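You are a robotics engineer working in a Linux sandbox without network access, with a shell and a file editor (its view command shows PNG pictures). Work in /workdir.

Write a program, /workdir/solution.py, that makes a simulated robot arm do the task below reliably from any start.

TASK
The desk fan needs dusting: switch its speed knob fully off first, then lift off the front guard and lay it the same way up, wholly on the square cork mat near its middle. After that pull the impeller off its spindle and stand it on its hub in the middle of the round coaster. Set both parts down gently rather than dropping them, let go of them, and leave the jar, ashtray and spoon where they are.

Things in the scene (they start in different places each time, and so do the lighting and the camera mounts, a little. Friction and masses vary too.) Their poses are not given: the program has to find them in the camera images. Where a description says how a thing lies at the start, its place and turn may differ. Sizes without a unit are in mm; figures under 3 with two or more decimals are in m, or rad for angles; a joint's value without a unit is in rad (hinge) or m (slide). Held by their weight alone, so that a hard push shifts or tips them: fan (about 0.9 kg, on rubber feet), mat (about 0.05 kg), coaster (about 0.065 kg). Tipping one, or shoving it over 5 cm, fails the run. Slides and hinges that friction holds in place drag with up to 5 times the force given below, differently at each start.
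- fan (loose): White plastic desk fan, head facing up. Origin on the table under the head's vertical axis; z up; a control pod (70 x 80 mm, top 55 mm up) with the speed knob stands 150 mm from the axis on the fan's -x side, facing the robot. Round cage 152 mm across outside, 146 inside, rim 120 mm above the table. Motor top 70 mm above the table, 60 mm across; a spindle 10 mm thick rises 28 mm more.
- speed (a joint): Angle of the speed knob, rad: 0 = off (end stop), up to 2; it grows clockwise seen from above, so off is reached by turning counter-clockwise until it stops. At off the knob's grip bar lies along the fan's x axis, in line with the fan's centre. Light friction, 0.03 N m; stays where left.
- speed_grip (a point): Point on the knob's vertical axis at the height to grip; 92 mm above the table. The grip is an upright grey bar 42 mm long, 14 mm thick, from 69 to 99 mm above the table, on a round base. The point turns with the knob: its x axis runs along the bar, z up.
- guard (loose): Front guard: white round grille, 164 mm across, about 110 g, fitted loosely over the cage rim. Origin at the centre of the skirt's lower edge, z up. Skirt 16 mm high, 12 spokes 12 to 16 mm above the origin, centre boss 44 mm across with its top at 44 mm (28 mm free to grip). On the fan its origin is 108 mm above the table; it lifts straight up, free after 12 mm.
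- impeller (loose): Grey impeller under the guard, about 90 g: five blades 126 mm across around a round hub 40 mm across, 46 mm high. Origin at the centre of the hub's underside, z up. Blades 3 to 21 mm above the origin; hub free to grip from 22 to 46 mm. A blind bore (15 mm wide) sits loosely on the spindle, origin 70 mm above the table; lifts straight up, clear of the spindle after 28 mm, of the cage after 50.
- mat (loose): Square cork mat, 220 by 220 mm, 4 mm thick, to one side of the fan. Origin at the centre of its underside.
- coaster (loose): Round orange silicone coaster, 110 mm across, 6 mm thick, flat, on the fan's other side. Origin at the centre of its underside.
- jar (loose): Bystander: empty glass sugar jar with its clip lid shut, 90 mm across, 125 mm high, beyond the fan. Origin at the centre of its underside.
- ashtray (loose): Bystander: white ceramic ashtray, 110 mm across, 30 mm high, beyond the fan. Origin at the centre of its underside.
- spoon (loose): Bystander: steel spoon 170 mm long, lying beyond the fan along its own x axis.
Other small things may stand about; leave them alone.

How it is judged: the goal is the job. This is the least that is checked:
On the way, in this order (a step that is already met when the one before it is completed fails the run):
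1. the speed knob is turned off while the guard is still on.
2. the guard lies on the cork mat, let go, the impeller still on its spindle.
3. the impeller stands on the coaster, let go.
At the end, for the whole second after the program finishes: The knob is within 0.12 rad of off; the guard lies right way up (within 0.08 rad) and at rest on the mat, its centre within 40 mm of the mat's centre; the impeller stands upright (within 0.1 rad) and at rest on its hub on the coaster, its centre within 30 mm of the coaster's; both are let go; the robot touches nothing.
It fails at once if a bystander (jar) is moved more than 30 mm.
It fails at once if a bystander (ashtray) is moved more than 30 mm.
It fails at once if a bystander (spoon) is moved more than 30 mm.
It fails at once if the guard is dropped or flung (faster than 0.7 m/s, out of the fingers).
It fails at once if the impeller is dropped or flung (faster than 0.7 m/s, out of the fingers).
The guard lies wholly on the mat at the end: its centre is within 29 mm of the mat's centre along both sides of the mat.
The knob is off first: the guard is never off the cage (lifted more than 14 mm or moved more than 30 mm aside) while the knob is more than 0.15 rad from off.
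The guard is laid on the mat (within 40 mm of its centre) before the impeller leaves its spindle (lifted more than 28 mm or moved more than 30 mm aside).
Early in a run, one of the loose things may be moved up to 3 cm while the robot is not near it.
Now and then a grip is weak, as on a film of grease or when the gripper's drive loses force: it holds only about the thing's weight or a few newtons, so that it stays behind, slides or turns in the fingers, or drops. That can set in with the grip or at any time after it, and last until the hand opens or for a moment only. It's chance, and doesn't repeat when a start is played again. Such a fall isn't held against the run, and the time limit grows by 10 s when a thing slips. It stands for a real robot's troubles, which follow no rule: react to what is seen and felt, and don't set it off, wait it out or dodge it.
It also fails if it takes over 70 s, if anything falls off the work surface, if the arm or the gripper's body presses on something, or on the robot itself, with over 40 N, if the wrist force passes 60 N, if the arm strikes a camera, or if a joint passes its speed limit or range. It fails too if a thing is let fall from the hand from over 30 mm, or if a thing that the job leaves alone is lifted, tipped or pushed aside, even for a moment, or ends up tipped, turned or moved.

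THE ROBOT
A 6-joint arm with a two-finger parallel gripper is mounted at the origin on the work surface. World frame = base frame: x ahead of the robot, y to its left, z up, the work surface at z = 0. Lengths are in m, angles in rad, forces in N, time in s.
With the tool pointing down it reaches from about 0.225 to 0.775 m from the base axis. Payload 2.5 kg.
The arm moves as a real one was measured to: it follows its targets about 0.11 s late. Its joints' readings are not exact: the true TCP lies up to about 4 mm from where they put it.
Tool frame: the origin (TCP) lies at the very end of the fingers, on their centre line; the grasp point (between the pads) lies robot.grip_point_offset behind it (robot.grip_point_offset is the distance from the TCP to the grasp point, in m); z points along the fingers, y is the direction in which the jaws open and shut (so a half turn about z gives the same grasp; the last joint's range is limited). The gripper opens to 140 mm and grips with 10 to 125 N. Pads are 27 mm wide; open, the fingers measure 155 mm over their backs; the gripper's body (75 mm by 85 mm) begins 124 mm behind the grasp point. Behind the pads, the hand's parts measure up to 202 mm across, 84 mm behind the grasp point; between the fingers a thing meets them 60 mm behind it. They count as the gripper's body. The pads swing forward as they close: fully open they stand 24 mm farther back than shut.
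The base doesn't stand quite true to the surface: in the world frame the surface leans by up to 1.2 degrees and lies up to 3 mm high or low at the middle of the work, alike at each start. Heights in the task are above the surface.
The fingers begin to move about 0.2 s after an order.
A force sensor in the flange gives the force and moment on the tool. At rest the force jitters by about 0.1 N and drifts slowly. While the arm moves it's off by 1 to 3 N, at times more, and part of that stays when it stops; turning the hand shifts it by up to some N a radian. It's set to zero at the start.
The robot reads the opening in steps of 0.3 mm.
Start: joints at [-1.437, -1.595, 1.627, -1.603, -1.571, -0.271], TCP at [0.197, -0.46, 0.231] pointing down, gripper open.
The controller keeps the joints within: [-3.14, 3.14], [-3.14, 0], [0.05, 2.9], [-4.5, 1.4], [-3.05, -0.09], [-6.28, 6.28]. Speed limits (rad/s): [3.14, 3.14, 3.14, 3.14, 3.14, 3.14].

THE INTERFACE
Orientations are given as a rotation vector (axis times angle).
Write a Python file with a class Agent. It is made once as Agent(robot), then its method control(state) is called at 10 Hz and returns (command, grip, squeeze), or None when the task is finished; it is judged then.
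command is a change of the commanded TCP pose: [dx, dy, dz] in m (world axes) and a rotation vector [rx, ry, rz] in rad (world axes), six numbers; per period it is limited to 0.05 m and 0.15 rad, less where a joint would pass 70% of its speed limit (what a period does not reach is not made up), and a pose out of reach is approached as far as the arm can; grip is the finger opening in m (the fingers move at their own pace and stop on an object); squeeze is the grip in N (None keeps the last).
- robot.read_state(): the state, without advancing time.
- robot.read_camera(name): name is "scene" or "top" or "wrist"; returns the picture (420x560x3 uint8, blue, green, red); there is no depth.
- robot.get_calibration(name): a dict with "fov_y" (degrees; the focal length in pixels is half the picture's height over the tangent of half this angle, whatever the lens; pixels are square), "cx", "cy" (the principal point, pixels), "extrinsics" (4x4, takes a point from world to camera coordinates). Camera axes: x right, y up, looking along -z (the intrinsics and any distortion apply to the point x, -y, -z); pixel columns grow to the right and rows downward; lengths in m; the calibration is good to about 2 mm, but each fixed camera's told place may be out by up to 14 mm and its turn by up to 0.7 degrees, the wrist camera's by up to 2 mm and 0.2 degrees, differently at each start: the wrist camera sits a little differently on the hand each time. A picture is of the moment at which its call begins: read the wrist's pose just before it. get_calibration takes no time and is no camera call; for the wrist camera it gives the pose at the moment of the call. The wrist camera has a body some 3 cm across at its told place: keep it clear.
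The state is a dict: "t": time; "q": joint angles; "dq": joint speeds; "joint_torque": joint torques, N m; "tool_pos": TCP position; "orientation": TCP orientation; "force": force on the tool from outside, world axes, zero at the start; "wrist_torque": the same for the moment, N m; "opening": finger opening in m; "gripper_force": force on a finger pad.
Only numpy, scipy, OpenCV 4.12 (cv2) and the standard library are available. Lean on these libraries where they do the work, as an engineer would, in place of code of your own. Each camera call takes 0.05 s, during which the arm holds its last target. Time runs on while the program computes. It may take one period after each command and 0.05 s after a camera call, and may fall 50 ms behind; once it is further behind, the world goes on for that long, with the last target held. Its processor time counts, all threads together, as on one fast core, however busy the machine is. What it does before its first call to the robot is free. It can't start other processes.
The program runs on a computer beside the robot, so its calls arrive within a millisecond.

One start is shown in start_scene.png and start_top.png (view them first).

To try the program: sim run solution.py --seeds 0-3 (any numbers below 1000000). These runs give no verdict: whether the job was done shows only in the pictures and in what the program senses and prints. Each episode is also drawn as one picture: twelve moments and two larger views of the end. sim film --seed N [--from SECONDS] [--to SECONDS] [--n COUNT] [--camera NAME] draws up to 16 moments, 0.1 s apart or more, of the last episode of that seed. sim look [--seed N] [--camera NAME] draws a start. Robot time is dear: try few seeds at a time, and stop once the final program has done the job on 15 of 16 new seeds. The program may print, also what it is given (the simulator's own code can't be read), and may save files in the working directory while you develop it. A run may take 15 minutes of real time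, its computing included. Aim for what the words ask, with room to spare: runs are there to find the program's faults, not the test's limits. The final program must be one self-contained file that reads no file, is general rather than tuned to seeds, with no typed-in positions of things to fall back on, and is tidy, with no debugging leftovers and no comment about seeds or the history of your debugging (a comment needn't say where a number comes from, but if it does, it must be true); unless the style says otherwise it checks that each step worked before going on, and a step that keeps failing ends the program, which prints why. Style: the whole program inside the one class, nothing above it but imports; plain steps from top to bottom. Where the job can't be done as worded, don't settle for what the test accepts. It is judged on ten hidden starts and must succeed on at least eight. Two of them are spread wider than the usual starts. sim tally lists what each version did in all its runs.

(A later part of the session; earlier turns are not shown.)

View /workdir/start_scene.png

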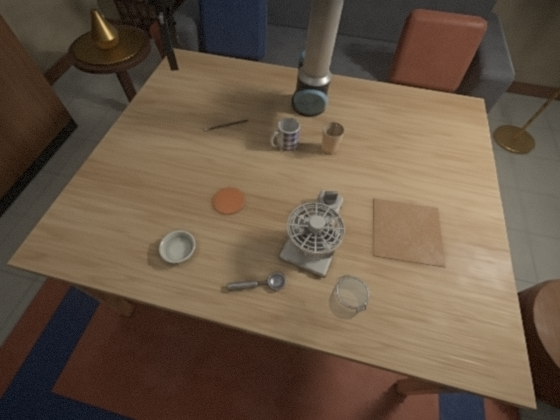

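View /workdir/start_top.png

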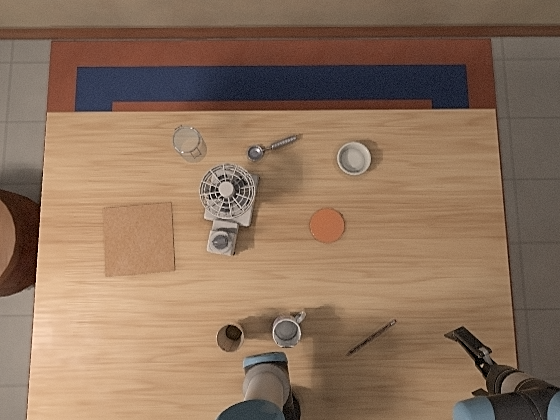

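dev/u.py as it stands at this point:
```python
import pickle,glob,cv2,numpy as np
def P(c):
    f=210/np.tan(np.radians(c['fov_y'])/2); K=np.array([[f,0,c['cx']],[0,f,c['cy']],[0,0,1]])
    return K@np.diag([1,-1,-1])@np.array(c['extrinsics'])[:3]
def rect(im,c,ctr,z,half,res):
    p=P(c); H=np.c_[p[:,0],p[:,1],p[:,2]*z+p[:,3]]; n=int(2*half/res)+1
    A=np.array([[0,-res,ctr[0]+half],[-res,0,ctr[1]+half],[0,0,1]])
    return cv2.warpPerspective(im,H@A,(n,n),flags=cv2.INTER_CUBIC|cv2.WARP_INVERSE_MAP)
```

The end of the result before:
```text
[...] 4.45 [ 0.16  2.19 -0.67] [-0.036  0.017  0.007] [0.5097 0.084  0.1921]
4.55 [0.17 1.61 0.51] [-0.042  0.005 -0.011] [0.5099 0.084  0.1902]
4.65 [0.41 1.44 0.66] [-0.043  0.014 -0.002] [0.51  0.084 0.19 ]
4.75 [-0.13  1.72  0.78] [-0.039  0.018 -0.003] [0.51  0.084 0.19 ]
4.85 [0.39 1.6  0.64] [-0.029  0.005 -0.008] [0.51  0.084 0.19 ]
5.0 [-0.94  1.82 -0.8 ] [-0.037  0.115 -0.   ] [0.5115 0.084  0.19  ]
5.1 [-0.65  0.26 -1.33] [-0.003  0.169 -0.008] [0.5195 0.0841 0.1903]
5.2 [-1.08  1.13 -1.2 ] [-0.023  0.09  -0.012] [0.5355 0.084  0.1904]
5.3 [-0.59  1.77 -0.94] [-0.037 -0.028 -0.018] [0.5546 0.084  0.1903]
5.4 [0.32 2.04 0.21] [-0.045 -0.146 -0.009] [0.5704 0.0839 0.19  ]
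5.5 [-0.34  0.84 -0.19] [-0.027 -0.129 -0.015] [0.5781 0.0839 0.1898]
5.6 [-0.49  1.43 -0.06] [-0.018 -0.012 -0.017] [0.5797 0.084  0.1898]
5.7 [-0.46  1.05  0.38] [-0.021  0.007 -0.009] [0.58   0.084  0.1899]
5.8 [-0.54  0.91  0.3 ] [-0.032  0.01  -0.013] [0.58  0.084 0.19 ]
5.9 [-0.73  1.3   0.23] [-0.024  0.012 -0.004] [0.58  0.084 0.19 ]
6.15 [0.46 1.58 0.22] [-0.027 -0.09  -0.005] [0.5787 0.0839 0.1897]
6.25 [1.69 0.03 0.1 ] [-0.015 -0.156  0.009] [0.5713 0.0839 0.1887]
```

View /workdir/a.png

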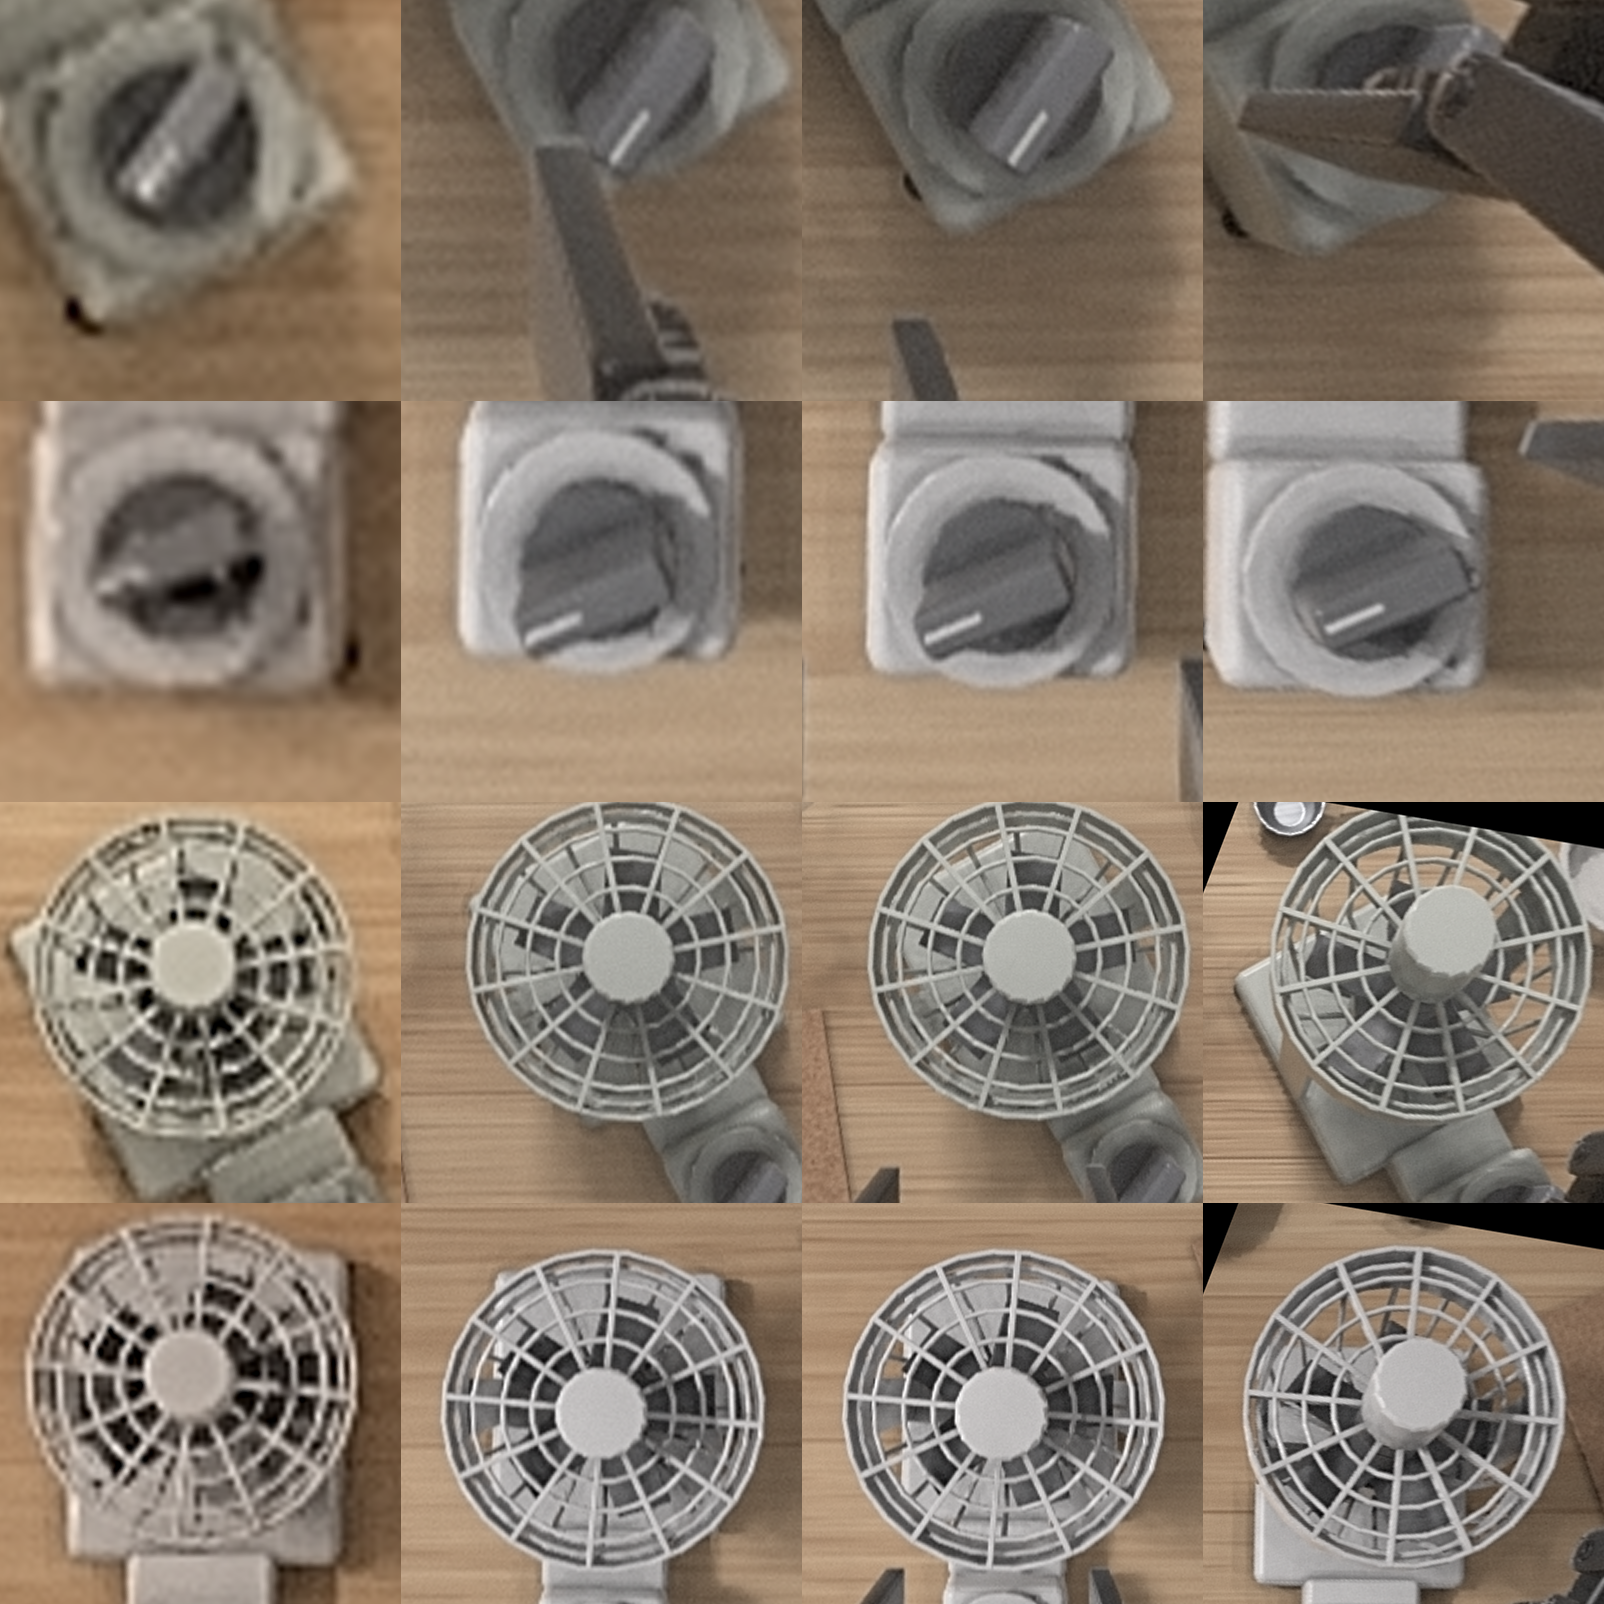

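```bash
cd /workdir; mkdir -p dev/top; for s in $(seq 100 147); do f=$(sim look --seed $s --camera top | awk '{print $2}'); mv $f dev/top/$s.png; done; python3 -c "
import cv2,numpy as np
im=[cv2.imread(f'dev/top/{i}.png')[100:380,60:440] for i in range(100,148)]
cv2.imwrite('b.png',cv2.resize(np.vstack([np.hstack(im[i:i+6]) for i in range(0,48,6)]),None,fx=.8,fy=.8,interpolation=cv2.INTER_AREA))"
cat > dev/t1.py <<'E'
import sys; sys.path.insert(0,'dev')
from u import *
from scipy.optimize import minimize
from scipy.ndimage import map_coordinates as mc
for f,fan in zip(sorted(glob.glob('dev/p1_*.pkl')),[(0.625,-0.003),(0.575,0.083)]):
    sh,log=pickle.load(open(f,'rb'))
    a=np.linspace(0,2*np.pi,180,endpoint=False)
    def prof(i,x,rs,z=0):
        g=cv2.cvtColor(sh[i][1],cv2.COLOR_BGR2GRAY).astype(float)
        X=np.stack([x[0]+rs[:,None]*np.cos(a),x[1]+rs[:,None]*np.sin(a),x[2]+z+0*rs[:,None]*a,1+0*rs[:,None]*a],-1)@P(sh[i][2]).T
        return mc(g,[X[...,1]/X[...,2],X[...,0]/X[...,2]],order=1,mode='nearest').mean(1)
    rs=np.arange(0.028,0.085,0.0005)
    for i in (2,3,4,7,8):
        best=max([(np.sum(np.diff(prof(i,(fan[0]+dx,fan[1]+dy,.124),rs))**2),dx,dy) for dx in np.arange(-.008,.008,.001) for dy in np.arange(-.008,.008,.001)])
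        r=minimize(lambda x:-np.sum(np.diff(prof(i,(x[0]/1e3,x[1]/1e3,.124),rs))**2),np.array([fan[0]+best[1],fan[1]+best[2]])*1e3,method='Nelder-Mead',options=dict(initial_simplex=np.array([fan[0]+best[1],fan[1]+best[2]])*1e3+np.array([[0,0],[1,0],[0,1]])))
        r2=np.arange(0.018,0.088,0.00025);p=prof(i,(*r.x/1e3,.124),r2)
        pk=[(round(r2[k]*1e3,2),int(p[k])) for k in range(6,len(p)-6) if p[k]==p[k-6:k+7].max()]
        print(i,r.x.round(2),np.linalg.inv(sh[i][2]['extrinsics'])[:3,3].round(3),pk)
E
python3 dev/t1.py
```

View /workdir/b.png

```text
2 [626.18  -3.12] [ 0.618 -0.004  0.503] [(np.float64(20.25), 175), (np.float64(28.5), 94), (np.float64(35.5), 156), (np.float64(44.25), 112), (np.float64(50.25), 169), (np.float64(58.5), 131), (np.float64(60.75), 131), (np.float64(65.0), 178), (np.float64(72.75), 158), (np.float64(79.5), 181)]
3 [626.43  -3.2 ] [ 0.618 -0.004  0.413] [(np.float64(20.0), 178), (np.float64(35.5), 162), (np.float64(43.5), 115), (np.float64(50.25), 175), (np.float64(56.75), 133), (np.float64(64.75), 186), (np.float64(72.25), 162), (np.float64(79.25), 188)]
4 [627.35  -3.65] [ 0.688 -0.004  0.413] [(np.float64(35.5), 153), (np.float64(42.75), 105), (np.float64(45.25), 104), (np.float64(50.0), 165), (np.float64(60.75), 122), (np.float64(65.0), 174), (np.float64(72.25), 150), (np.float64(79.25), 173), (np.float64(84.75), 127)]
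7 [625.02  -2.85] [ 0.538 -0.004  0.393] [(np.float64(24.0), 117), (np.float64(35.25), 147), (np.float64(39.75), 114), (np.float64(49.75), 152), (np.float64(58.0), 126), (np.float64(64.5), 165), (np.float64(72.5), 155), (np.float64(78.75), 163), (np.float64(85.75), 130)]
8 [625.81  -3.64] [0.497 0.083 0.393] [(np.float64(20.75), 142), (np.float64(25.25), 130), (np.float64(35.25), 171), (np.float64(46.25), 124), (np.float64(50.0), 179), (np.float64(54.5), 129), (np.float64(64.75), 191), (np.float64(70.75), 138), (np.float64(79.25), 179)]
2 [576.4   83.55] [0.594 0.07  0.503] [(np.float64(28.5), 89), (np.float64(35.5), 175), (np.float64(43.25), 104), (np.float64(50.25), 188), (np.float64(58.25), 142), (np.float64(65.0), 196), (np.float64(72.5), 173), (np.float64(79.5), 199), (np.float64(84.5), 130)]
3 [576.7  83.7] [0.594 0.07  0.413] [(np.float64(28.25), 92), (np.float64(35.5), 181), (np.float64(44.25), 109), (np.float64(50.0), 194), (np.float64(60.75), 148), (np.float64(64.75), 204), (np.float64(72.25), 179), (np.float64(79.25), 204)]
4 [577.51  83.45] [0.664 0.07  0.413] [(np.float64(35.5), 179), (np.float64(43.5), 114), (np.float64(50.25), 188), (np.float64(60.0), 128), (np.float64(64.75), 185), (np.float64(72.0), 154), (np.float64(79.25), 183), (np.float64(83.5), 134)]
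7 [575.62  83.89] [0.514 0.07  0.393] [(np.float64(35.5), 162), (np.float64(43.0), 110), (np.float64(45.25), 109), (np.float64(50.25), 168), (np.float64(59.75), 127), (np.float64(64.75), 175), (np.float64(68.5), 130), (np.float64(72.25), 159), (np.float64(79.25), 170), (np.float64(82.75), 133)]
8 [578.13  84.  ] [0.473 0.157 0.393] [(np.float64(35.5), 172), (np.float64(45.0), 107), (np.float64(50.0), 183), (np.float64(57.5), 119), (np.float64(64.75), 195), (np.float64(71.5), 154), (np.float64(79.25), 191), (np.float64(84.5), 130)]
```

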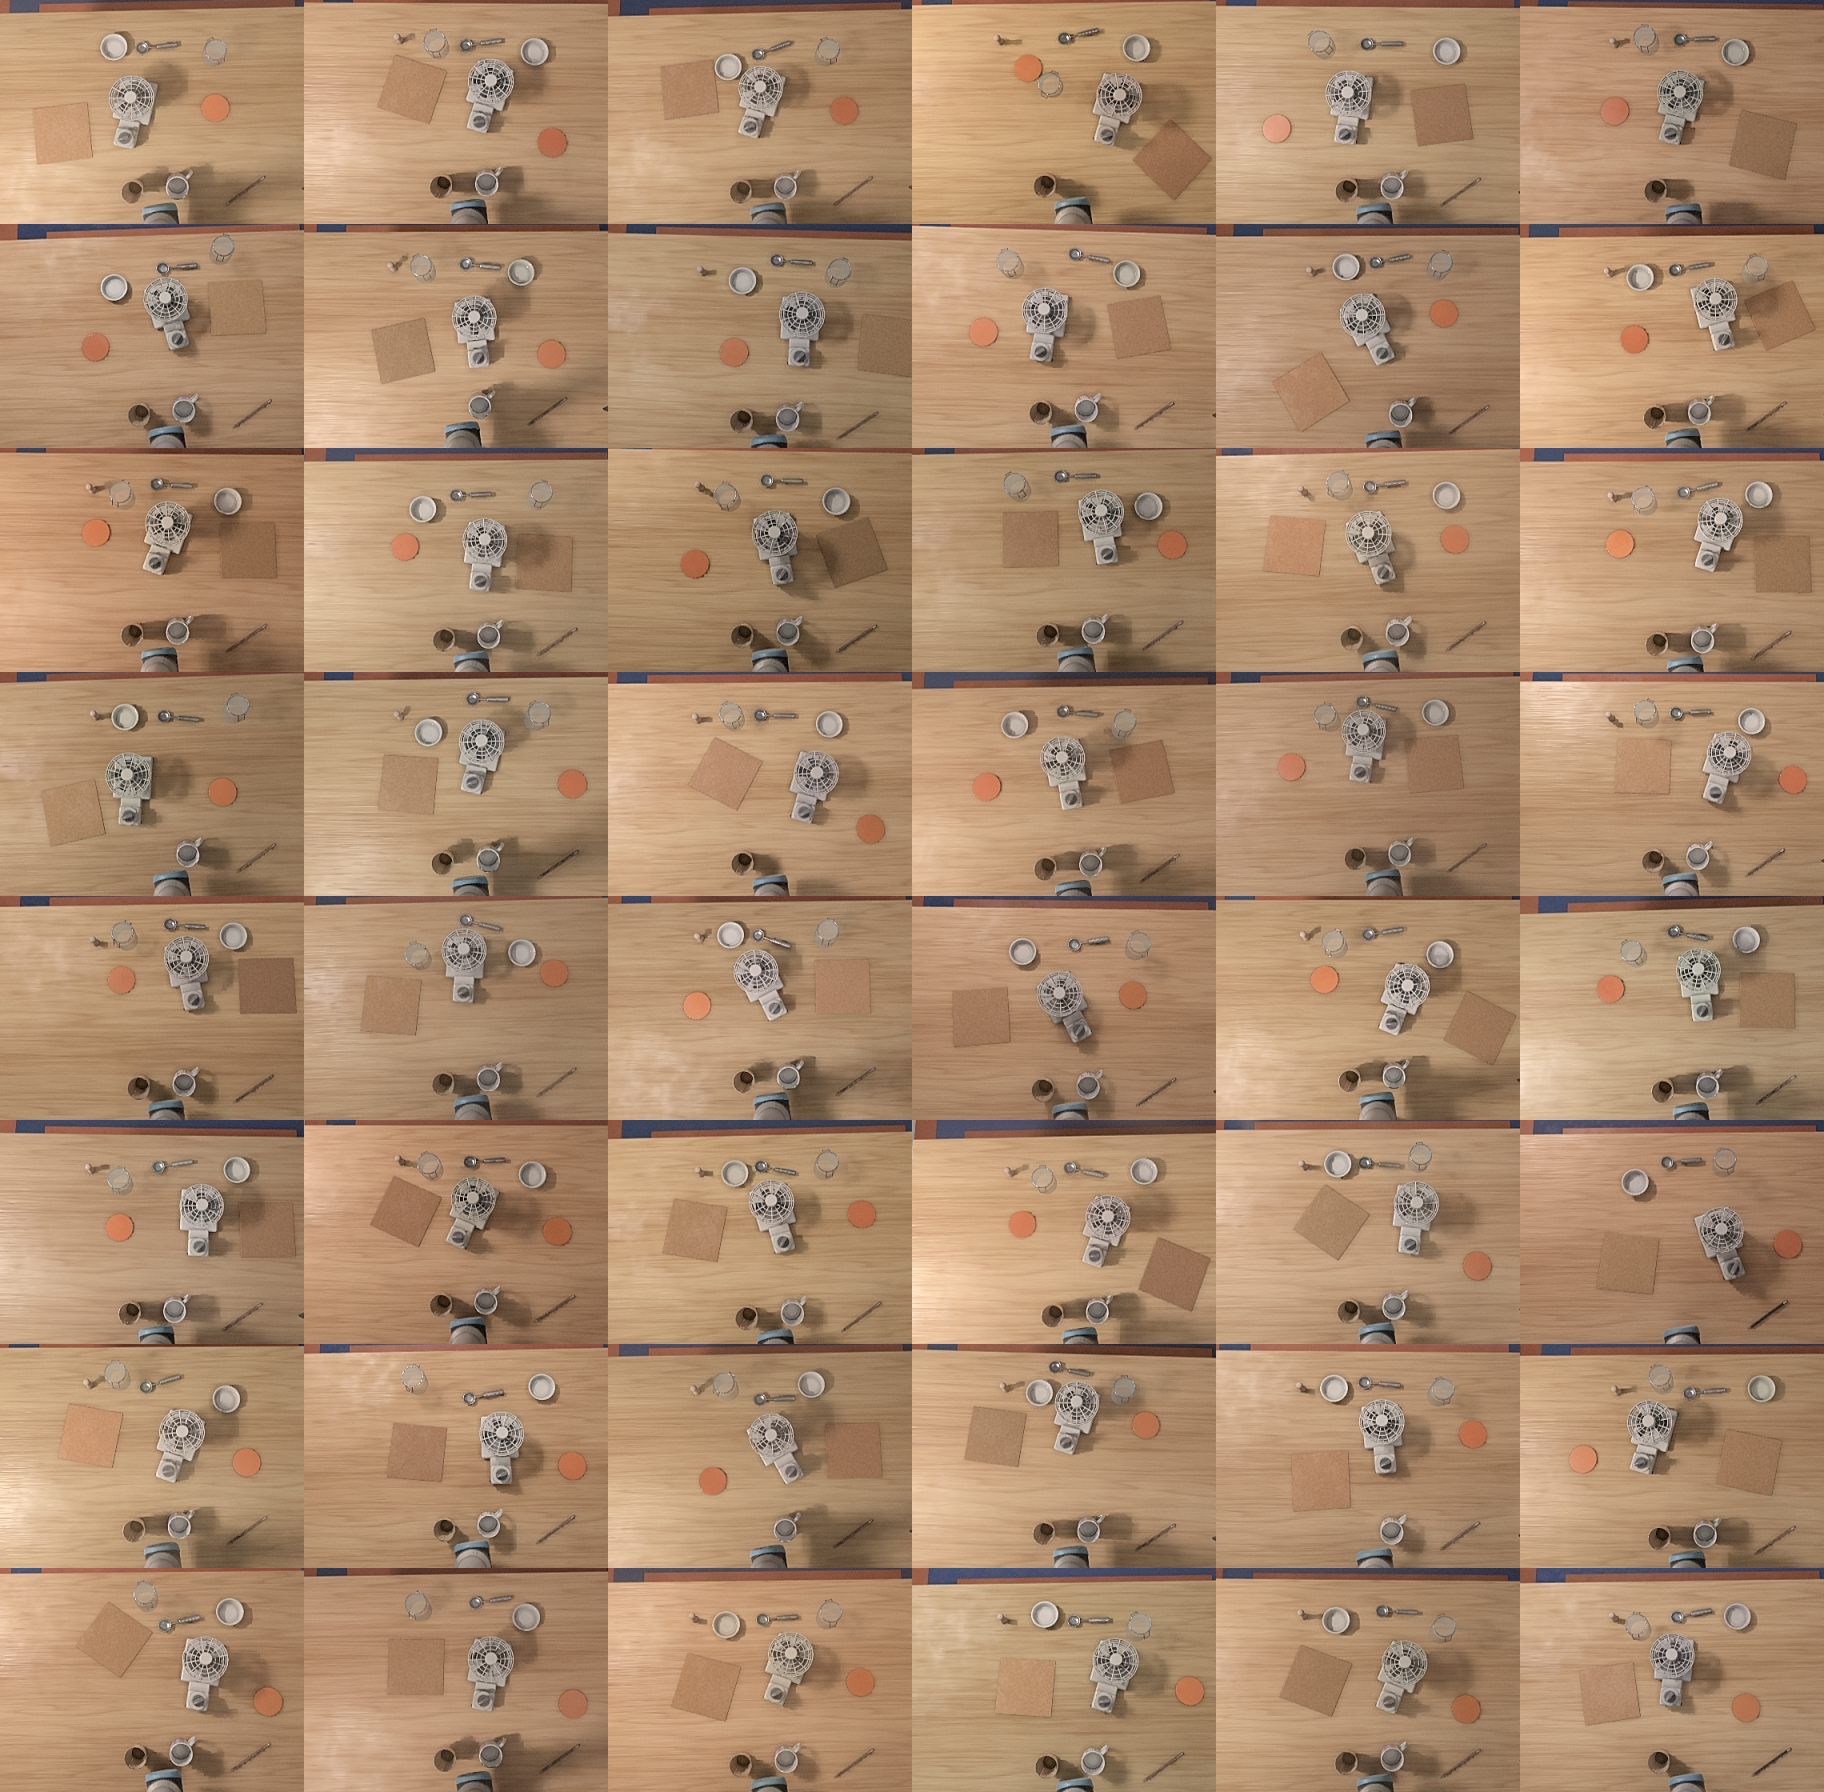

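```bash
cd /workdir; cat > dev/t2.py <<'E'
import sys,time; sys.path.insert(0,'dev')
from u import *
c=pickle.load(open('dev/p0.pkl','rb'))['top'][1]
def circ(r,n=120):
    a=np.linspace(0,2*np.pi,n,endpoint=False); d=np.c_[np.cos(a),np.sin(a)]; return r*d,d
def sq(a):
    t=np.linspace(-.105,.105,70); p=[];n=[]
    for k in range(4):
        d=np.array([np.cos(a+k*np.pi/2),np.sin(a+k*np.pi/2)]); p.append(d*.11+t[:,None]*[-d[1],d[0]]); n.append(np.tile(d,(70,1)))
    return np.vstack(p),np.vstack(n)
def field(w,eps,s=1.0):
    lab=cv2.cvtColor(w.astype(np.float32)/255,cv2.COLOR_BGR2Lab)*np.float32([1,2,2])
    lab=cv2.GaussianBlur(lab,(0,0),0.7)
    gx=cv2.Sobel(lab,-1,1,0)/8;gy=cv2.Sobel(lab,-1,0,1)/8
    J=cv2.GaussianBlur(np.dstack([(gx*gx-gy*gy).sum(2),(2*gx*gy).sum(2),(gx*gx+gy*gy).sum(2)]),(0,0),s)
    return J[...,:2]/(J[...,2:]+eps)
def match(F,p,n,res):
    h=int(np.abs(p).max()/res)+2; T=np.zeros((2*h+1,2*h+1,2),np.float32); ij=np.round(-p/res).astype(int)+h
    np.add.at(T,(ij[:,0],ij[:,1]),np.c_[n[:,1]**2-n[:,0]**2,2*n[:,0]*n[:,1]]/len(p))
    return cv2.matchTemplate(cv2.copyMakeBorder(F,h,h,h,h,0),T,cv2.TM_CCORR)
out=[]
for s in range(100,148):
    im=cv2.imread(f'dev/top/{s}.png'); res=.003; t=time.time()
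    w=rect(im,c,(.55,0),.004,.6,res)[100:310]; F=field(w,2.0)
    r=np.array([match(F,*sq(a),res) for a in np.radians(np.arange(0,90,2))]); k,i,j=np.unravel_index(r.argmax(),r.shape); m=r.max(0); b=m.max(); cv2.circle(m,(j,i),12,0,-1)
    v=w.copy(); 
    for q in sq(np.radians(2*k))[0][::5]: cv2.circle(v,(int(j-q[1]/res),int(i-q[0]/res)),1,(255,0,0),-1)
    rc=match(F,*circ(.055),res); lab=cv2.cvtColor(w,cv2.COLOR_BGR2Lab)[...,1].astype(np.float32)
    red=cv2.blur(lab,(21,21))-cv2.blur(lab,(71,71)); rc=rc*np.clip(red/8,0,1); l=cv2.minMaxLoc(rc); cv2.circle(v,l[3],18,(0,255,0),1); cv2.circle(rc,l[3],12,0,-1)
    w2=rect(im,c,(.55,0),.124,.6,res)[100:310]; F2=field(w2,20.); pn=[circ(x) for x in (.022,.036,.051,.066,.0805)]
    rg=match(F2,np.vstack([x[0] for x in pn]),np.vstack([x[1] for x in pn]),res); g=cv2.minMaxLoc(rg); cv2.circle(rg,g[3],12,0,-1); cv2.circle(v,g[3],27,(0,0,255),1)
    print(s,'mat %.2f %.2f coaster %.2f %.2f red %.1f guard %.2f %.2f t %.2f'%(b,m.max(),l[1],rc.max(),red[l[3][::-1]],g[1],rg.max(),time.time()-t), np.round([.85-i*res,.6-j*res,.85-l[3][1]*res,.6-l[3][0]*res,.85-g[3][1]*res,.6-g[3][0]*res],2))
    out.append(v[:,30:-30])
cv2.imwrite('b.png',np.vstack([np.hstack(out[i:i+6]) for i in range(0,48,6)]))
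E
python3 dev/t2.py
```

View /workdir/b.png

```text
100 mat 0.73 0.35 coaster 0.93 0.12 red 14.5 guard 0.32 0.29 t 0.48 [ 0.44  0.45  0.53 -0.16  0.75  0.22]
101 mat 0.60 0.39 coaster 0.93 0.16 red 14.8 guard 0.34 0.32 t 0.40 [ 0.62  0.27  0.39 -0.29  0.62 -0.05]
102 mat 0.70 0.36 coaster 0.92 0.10 red 13.2 guard 0.32 0.30 t 0.38 [ 0.62  0.38  0.52 -0.25  0.68  0.2 ]
103 mat 0.59 0.31 coaster 0.91 0.10 red 15.0 guard 0.34 0.31 t 0.39 [ 0.33 -0.33  0.7   0.24  0.57 -0.12]
104 mat 0.72 0.36 coaster 0.90 0.13 red 11.0 guard 0.34 0.32 t 0.38 [ 0.5  -0.2   0.46  0.45  0.58  0.15]
105 mat 0.53 0.35 coaster 0.90 0.11 red 11.9 guard 0.31 0.30 t 0.38 [ 0.38 -0.27  0.53  0.32  0.58  0.05]
106 mat 0.63 0.37 coaster 0.91 0.10 red 13.6 guard 0.36 0.32 t 0.38 [ 0.63 -0.26  0.48  0.31  0.69  0.21]
107 mat 0.79 0.42 coaster 0.92 0.10 red 12.7 guard 0.32 0.31 t 0.37 [ 0.47  0.3   0.44 -0.29  0.58  0.01]
108 mat 0.45 0.34 coaster 0.92 0.12 red 12.3 guard 0.33 0.32 t 0.38 [ 0.47 -0.42  0.46  0.19  0.59 -0.08]
109 mat 0.65 0.35 coaster 0.92 0.11 red 13.4 guard 0.35 0.31 t 0.38 [ 0.55 -0.21  0.54  0.41  0.61  0.15]
110 mat 0.51 0.28 coaster 0.94 0.13 red 13.5 guard 0.33 0.32 t 0.38 [ 0.31  0.32  0.6  -0.22  0.77  0.15]
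111 mat 0.62 0.36 coaster 0.92 0.13 red 15.5 guard 0.33 0.29 t 0.38 [ 0.6  -0.35  0.51  0.24  0.72  0.19]
112 mat 0.49 0.35 coaster 0.91 0.13 red 13.1 guard 0.29 0.29 t 0.38 [ 0.55 -0.3   0.63  0.32  0.64  0.02]
113 mat 0.60 0.39 coaster 0.93 0.12 red 16.1 guard 0.32 0.29 t 0.38 [ 0.5  -0.26  0.58  0.3   0.69  0.19]
114 mat 0.57 0.31 coaster 0.93 0.12 red 14.6 guard 0.32 0.29 t 0.37 [ 0.54 -0.28  0.51  0.35  0.72 -0.21]
115 mat 0.64 0.39 coaster 0.93 0.13 red 14.8 guard 0.30 0.29 t 0.38 [ 0.61  0.22  0.57 -0.35  0.7  -0.23]
116 mat 0.68 0.36 coaster 0.93 0.11 red 13.1 guard 0.31 0.28 t 0.38 [ 0.59  0.39  0.6  -0.26  0.61  0.07]
117 mat 0.51 0.31 coaster 0.92 0.14 red 13.9 guard 0.33 0.32 t 0.38 [ 0.5  -0.35  0.59  0.3   0.66 -0.1 ]
118 mat 0.66 0.38 coaster 0.93 0.13 red 13.9 guard 0.32 0.27 t 0.38 [ 0.42  0.4   0.48 -0.19  0.76  0.17]
119 mat 0.56 0.40 coaster 0.95 0.12 red 16.5 guard 0.33 0.32 t 0.38 [ 0.52  0.28  0.51 -0.38  0.71  0.17]
120 mat 0.70 0.31 coaster 0.94 0.12 red 13.0 guard 0.32 0.30 t 0.38 [ 0.57  0.23  0.34 -0.34  0.72 -0.18]
121 mat 0.66 0.33 coaster 0.94 0.11 red 15.0 guard 0.31 0.26 t 0.38 [ 0.56 -0.23  0.51  0.4   0.73  0.25]
122 mat 0.53 0.30 coaster 0.91 0.10 red 12.6 guard 0.30 0.29 t 0.38 [ 0.6  -0.18  0.6   0.4   0.71  0.09]
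123 mat 0.57 0.34 coaster 0.92 0.14 red 16.5 guard 0.33 0.32 t 0.36 [ 0.6   0.2   0.53 -0.39  0.73 -0.22]
124 mat 0.81 0.39 coaster 0.89 0.16 red 12.7 guard 0.35 0.32 t 0.36 [ 0.6  -0.38  0.64  0.21  0.69 -0.05]
125 mat 0.59 0.40 coaster 0.90 0.11 red 11.5 guard 0.31 0.30 t 0.36 [ 0.53  0.35  0.66 -0.31  0.73  0.05]
126 mat 0.56 0.37 coaster 0.93 0.11 red 13.9 guard 0.33 0.33 t 0.36 [ 0.6  -0.25  0.53  0.34  0.65  0.09]
127 mat 0.60 0.33 coaster 0.89 0.10 red 9.9 guard 0.34 0.31 t 0.36 [ 0.49  0.42  0.57 -0.19  0.72  0.23]
128 mat 0.67 0.34 coaster 0.94 0.10 red 15.3 guard 0.33 0.31 t 0.36 [ 0.43 -0.35  0.64  0.27  0.59 -0.07]
129 mat 0.61 0.36 coaster 0.94 0.10 red 17.9 guard 0.28 0.28 t 0.36 [ 0.54 -0.29  0.6   0.34  0.76 -0.2 ]
130 mat 0.52 0.35 coaster 0.94 0.13 red 16.4 guard 0.31 0.29 t 0.36 [ 0.52 -0.37  0.54  0.22  0.73 -0.24]
131 mat 0.79 0.38 coaster 0.90 0.11 red 11.0 guard 0.31 0.27 t 0.36 [ 0.61  0.29  0.51 -0.31  0.71 -0.21]
132 mat 0.67 0.38 coaster 0.93 0.13 red 15.5 guard 0.34 0.32 t 0.37 [ 0.53  0.35  0.58 -0.32  0.62  0.04]
133 mat 0.78 0.36 coaster 0.92 0.14 red 15.7 guard 0.31 0.30 t 0.38 [ 0.35 -0.34  0.55  0.26  0.72 -0.22]
134 mat 0.64 0.33 coaster 0.92 0.15 red 12.3 guard 0.32 0.29 t 0.38 [ 0.56  0.24  0.38 -0.34  0.76  0.19]
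135 mat 0.50 0.32 coaster 0.91 0.11 red 12.5 guard 0.32 0.30 t 0.38 [ 0.4   0.26  0.46 -0.37  0.69  0.21]
136 mat 0.71 0.35 coaster 0.93 0.12 red 13.8 guard 0.35 0.32 t 0.37 [ 0.61  0.34  0.49 -0.29  0.6  -0.03]
137 mat 0.72 0.32 coaster 0.92 0.11 red 14.1 guard 0.33 0.32 t 0.36 [ 0.54  0.24  0.47 -0.37  0.75 -0.24]
138 mat 0.63 0.35 coaster 0.93 0.11 red 16.1 guard 0.28 0.27 t 0.36 [ 0.53 -0.29  0.42  0.28  0.77 -0.12]
139 mat 0.72 0.41 coaster 0.90 0.12 red 11.9 guard 0.32 0.30 t 0.36 [ 0.61  0.37  0.64 -0.24  0.71  0.03]
140 mat 0.58 0.37 coaster 0.95 0.12 red 16.0 guard 0.35 0.34 t 0.37 [ 0.43  0.28  0.6  -0.33  0.76  0.19]
141 mat 0.56 0.34 coaster 0.91 0.15 red 11.6 guard 0.30 0.27 t 0.37 [ 0.49 -0.22  0.51  0.45  0.75 -0.26]
142 mat 0.50 0.34 coaster 0.90 0.13 red 11.2 guard 0.34 0.32 t 0.37 [ 0.69  0.24  0.43 -0.37  0.58 -0.12]
143 mat 0.48 0.33 coaster 0.89 0.09 red 9.0 guard 0.32 0.29 t 0.37 [ 0.57  0.25  0.42 -0.37  0.58 -0.05]
144 mat 0.61 0.33 coaster 0.91 0.13 red 11.0 guard 0.30 0.30 t 0.38 [ 0.5   0.31  0.5  -0.31  0.6  -0.04]
145 mat 0.70 0.32 coaster 0.94 0.14 red 15.4 guard 0.34 0.30 t 0.37 [ 0.5   0.24  0.47 -0.41  0.75  0.14]
146 mat 0.63 0.37 coaster 0.91 0.08 red 11.4 guard 0.31 0.30 t 0.37 [ 0.52  0.3   0.4  -0.29  0.73  0.19]
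147 mat 0.62 0.40 coaster 0.92 0.11 red 11.3 guard 0.33 0.30 t 0.37 [ 0.47  0.34  0.41 -0.2   0.6   0.08]
```

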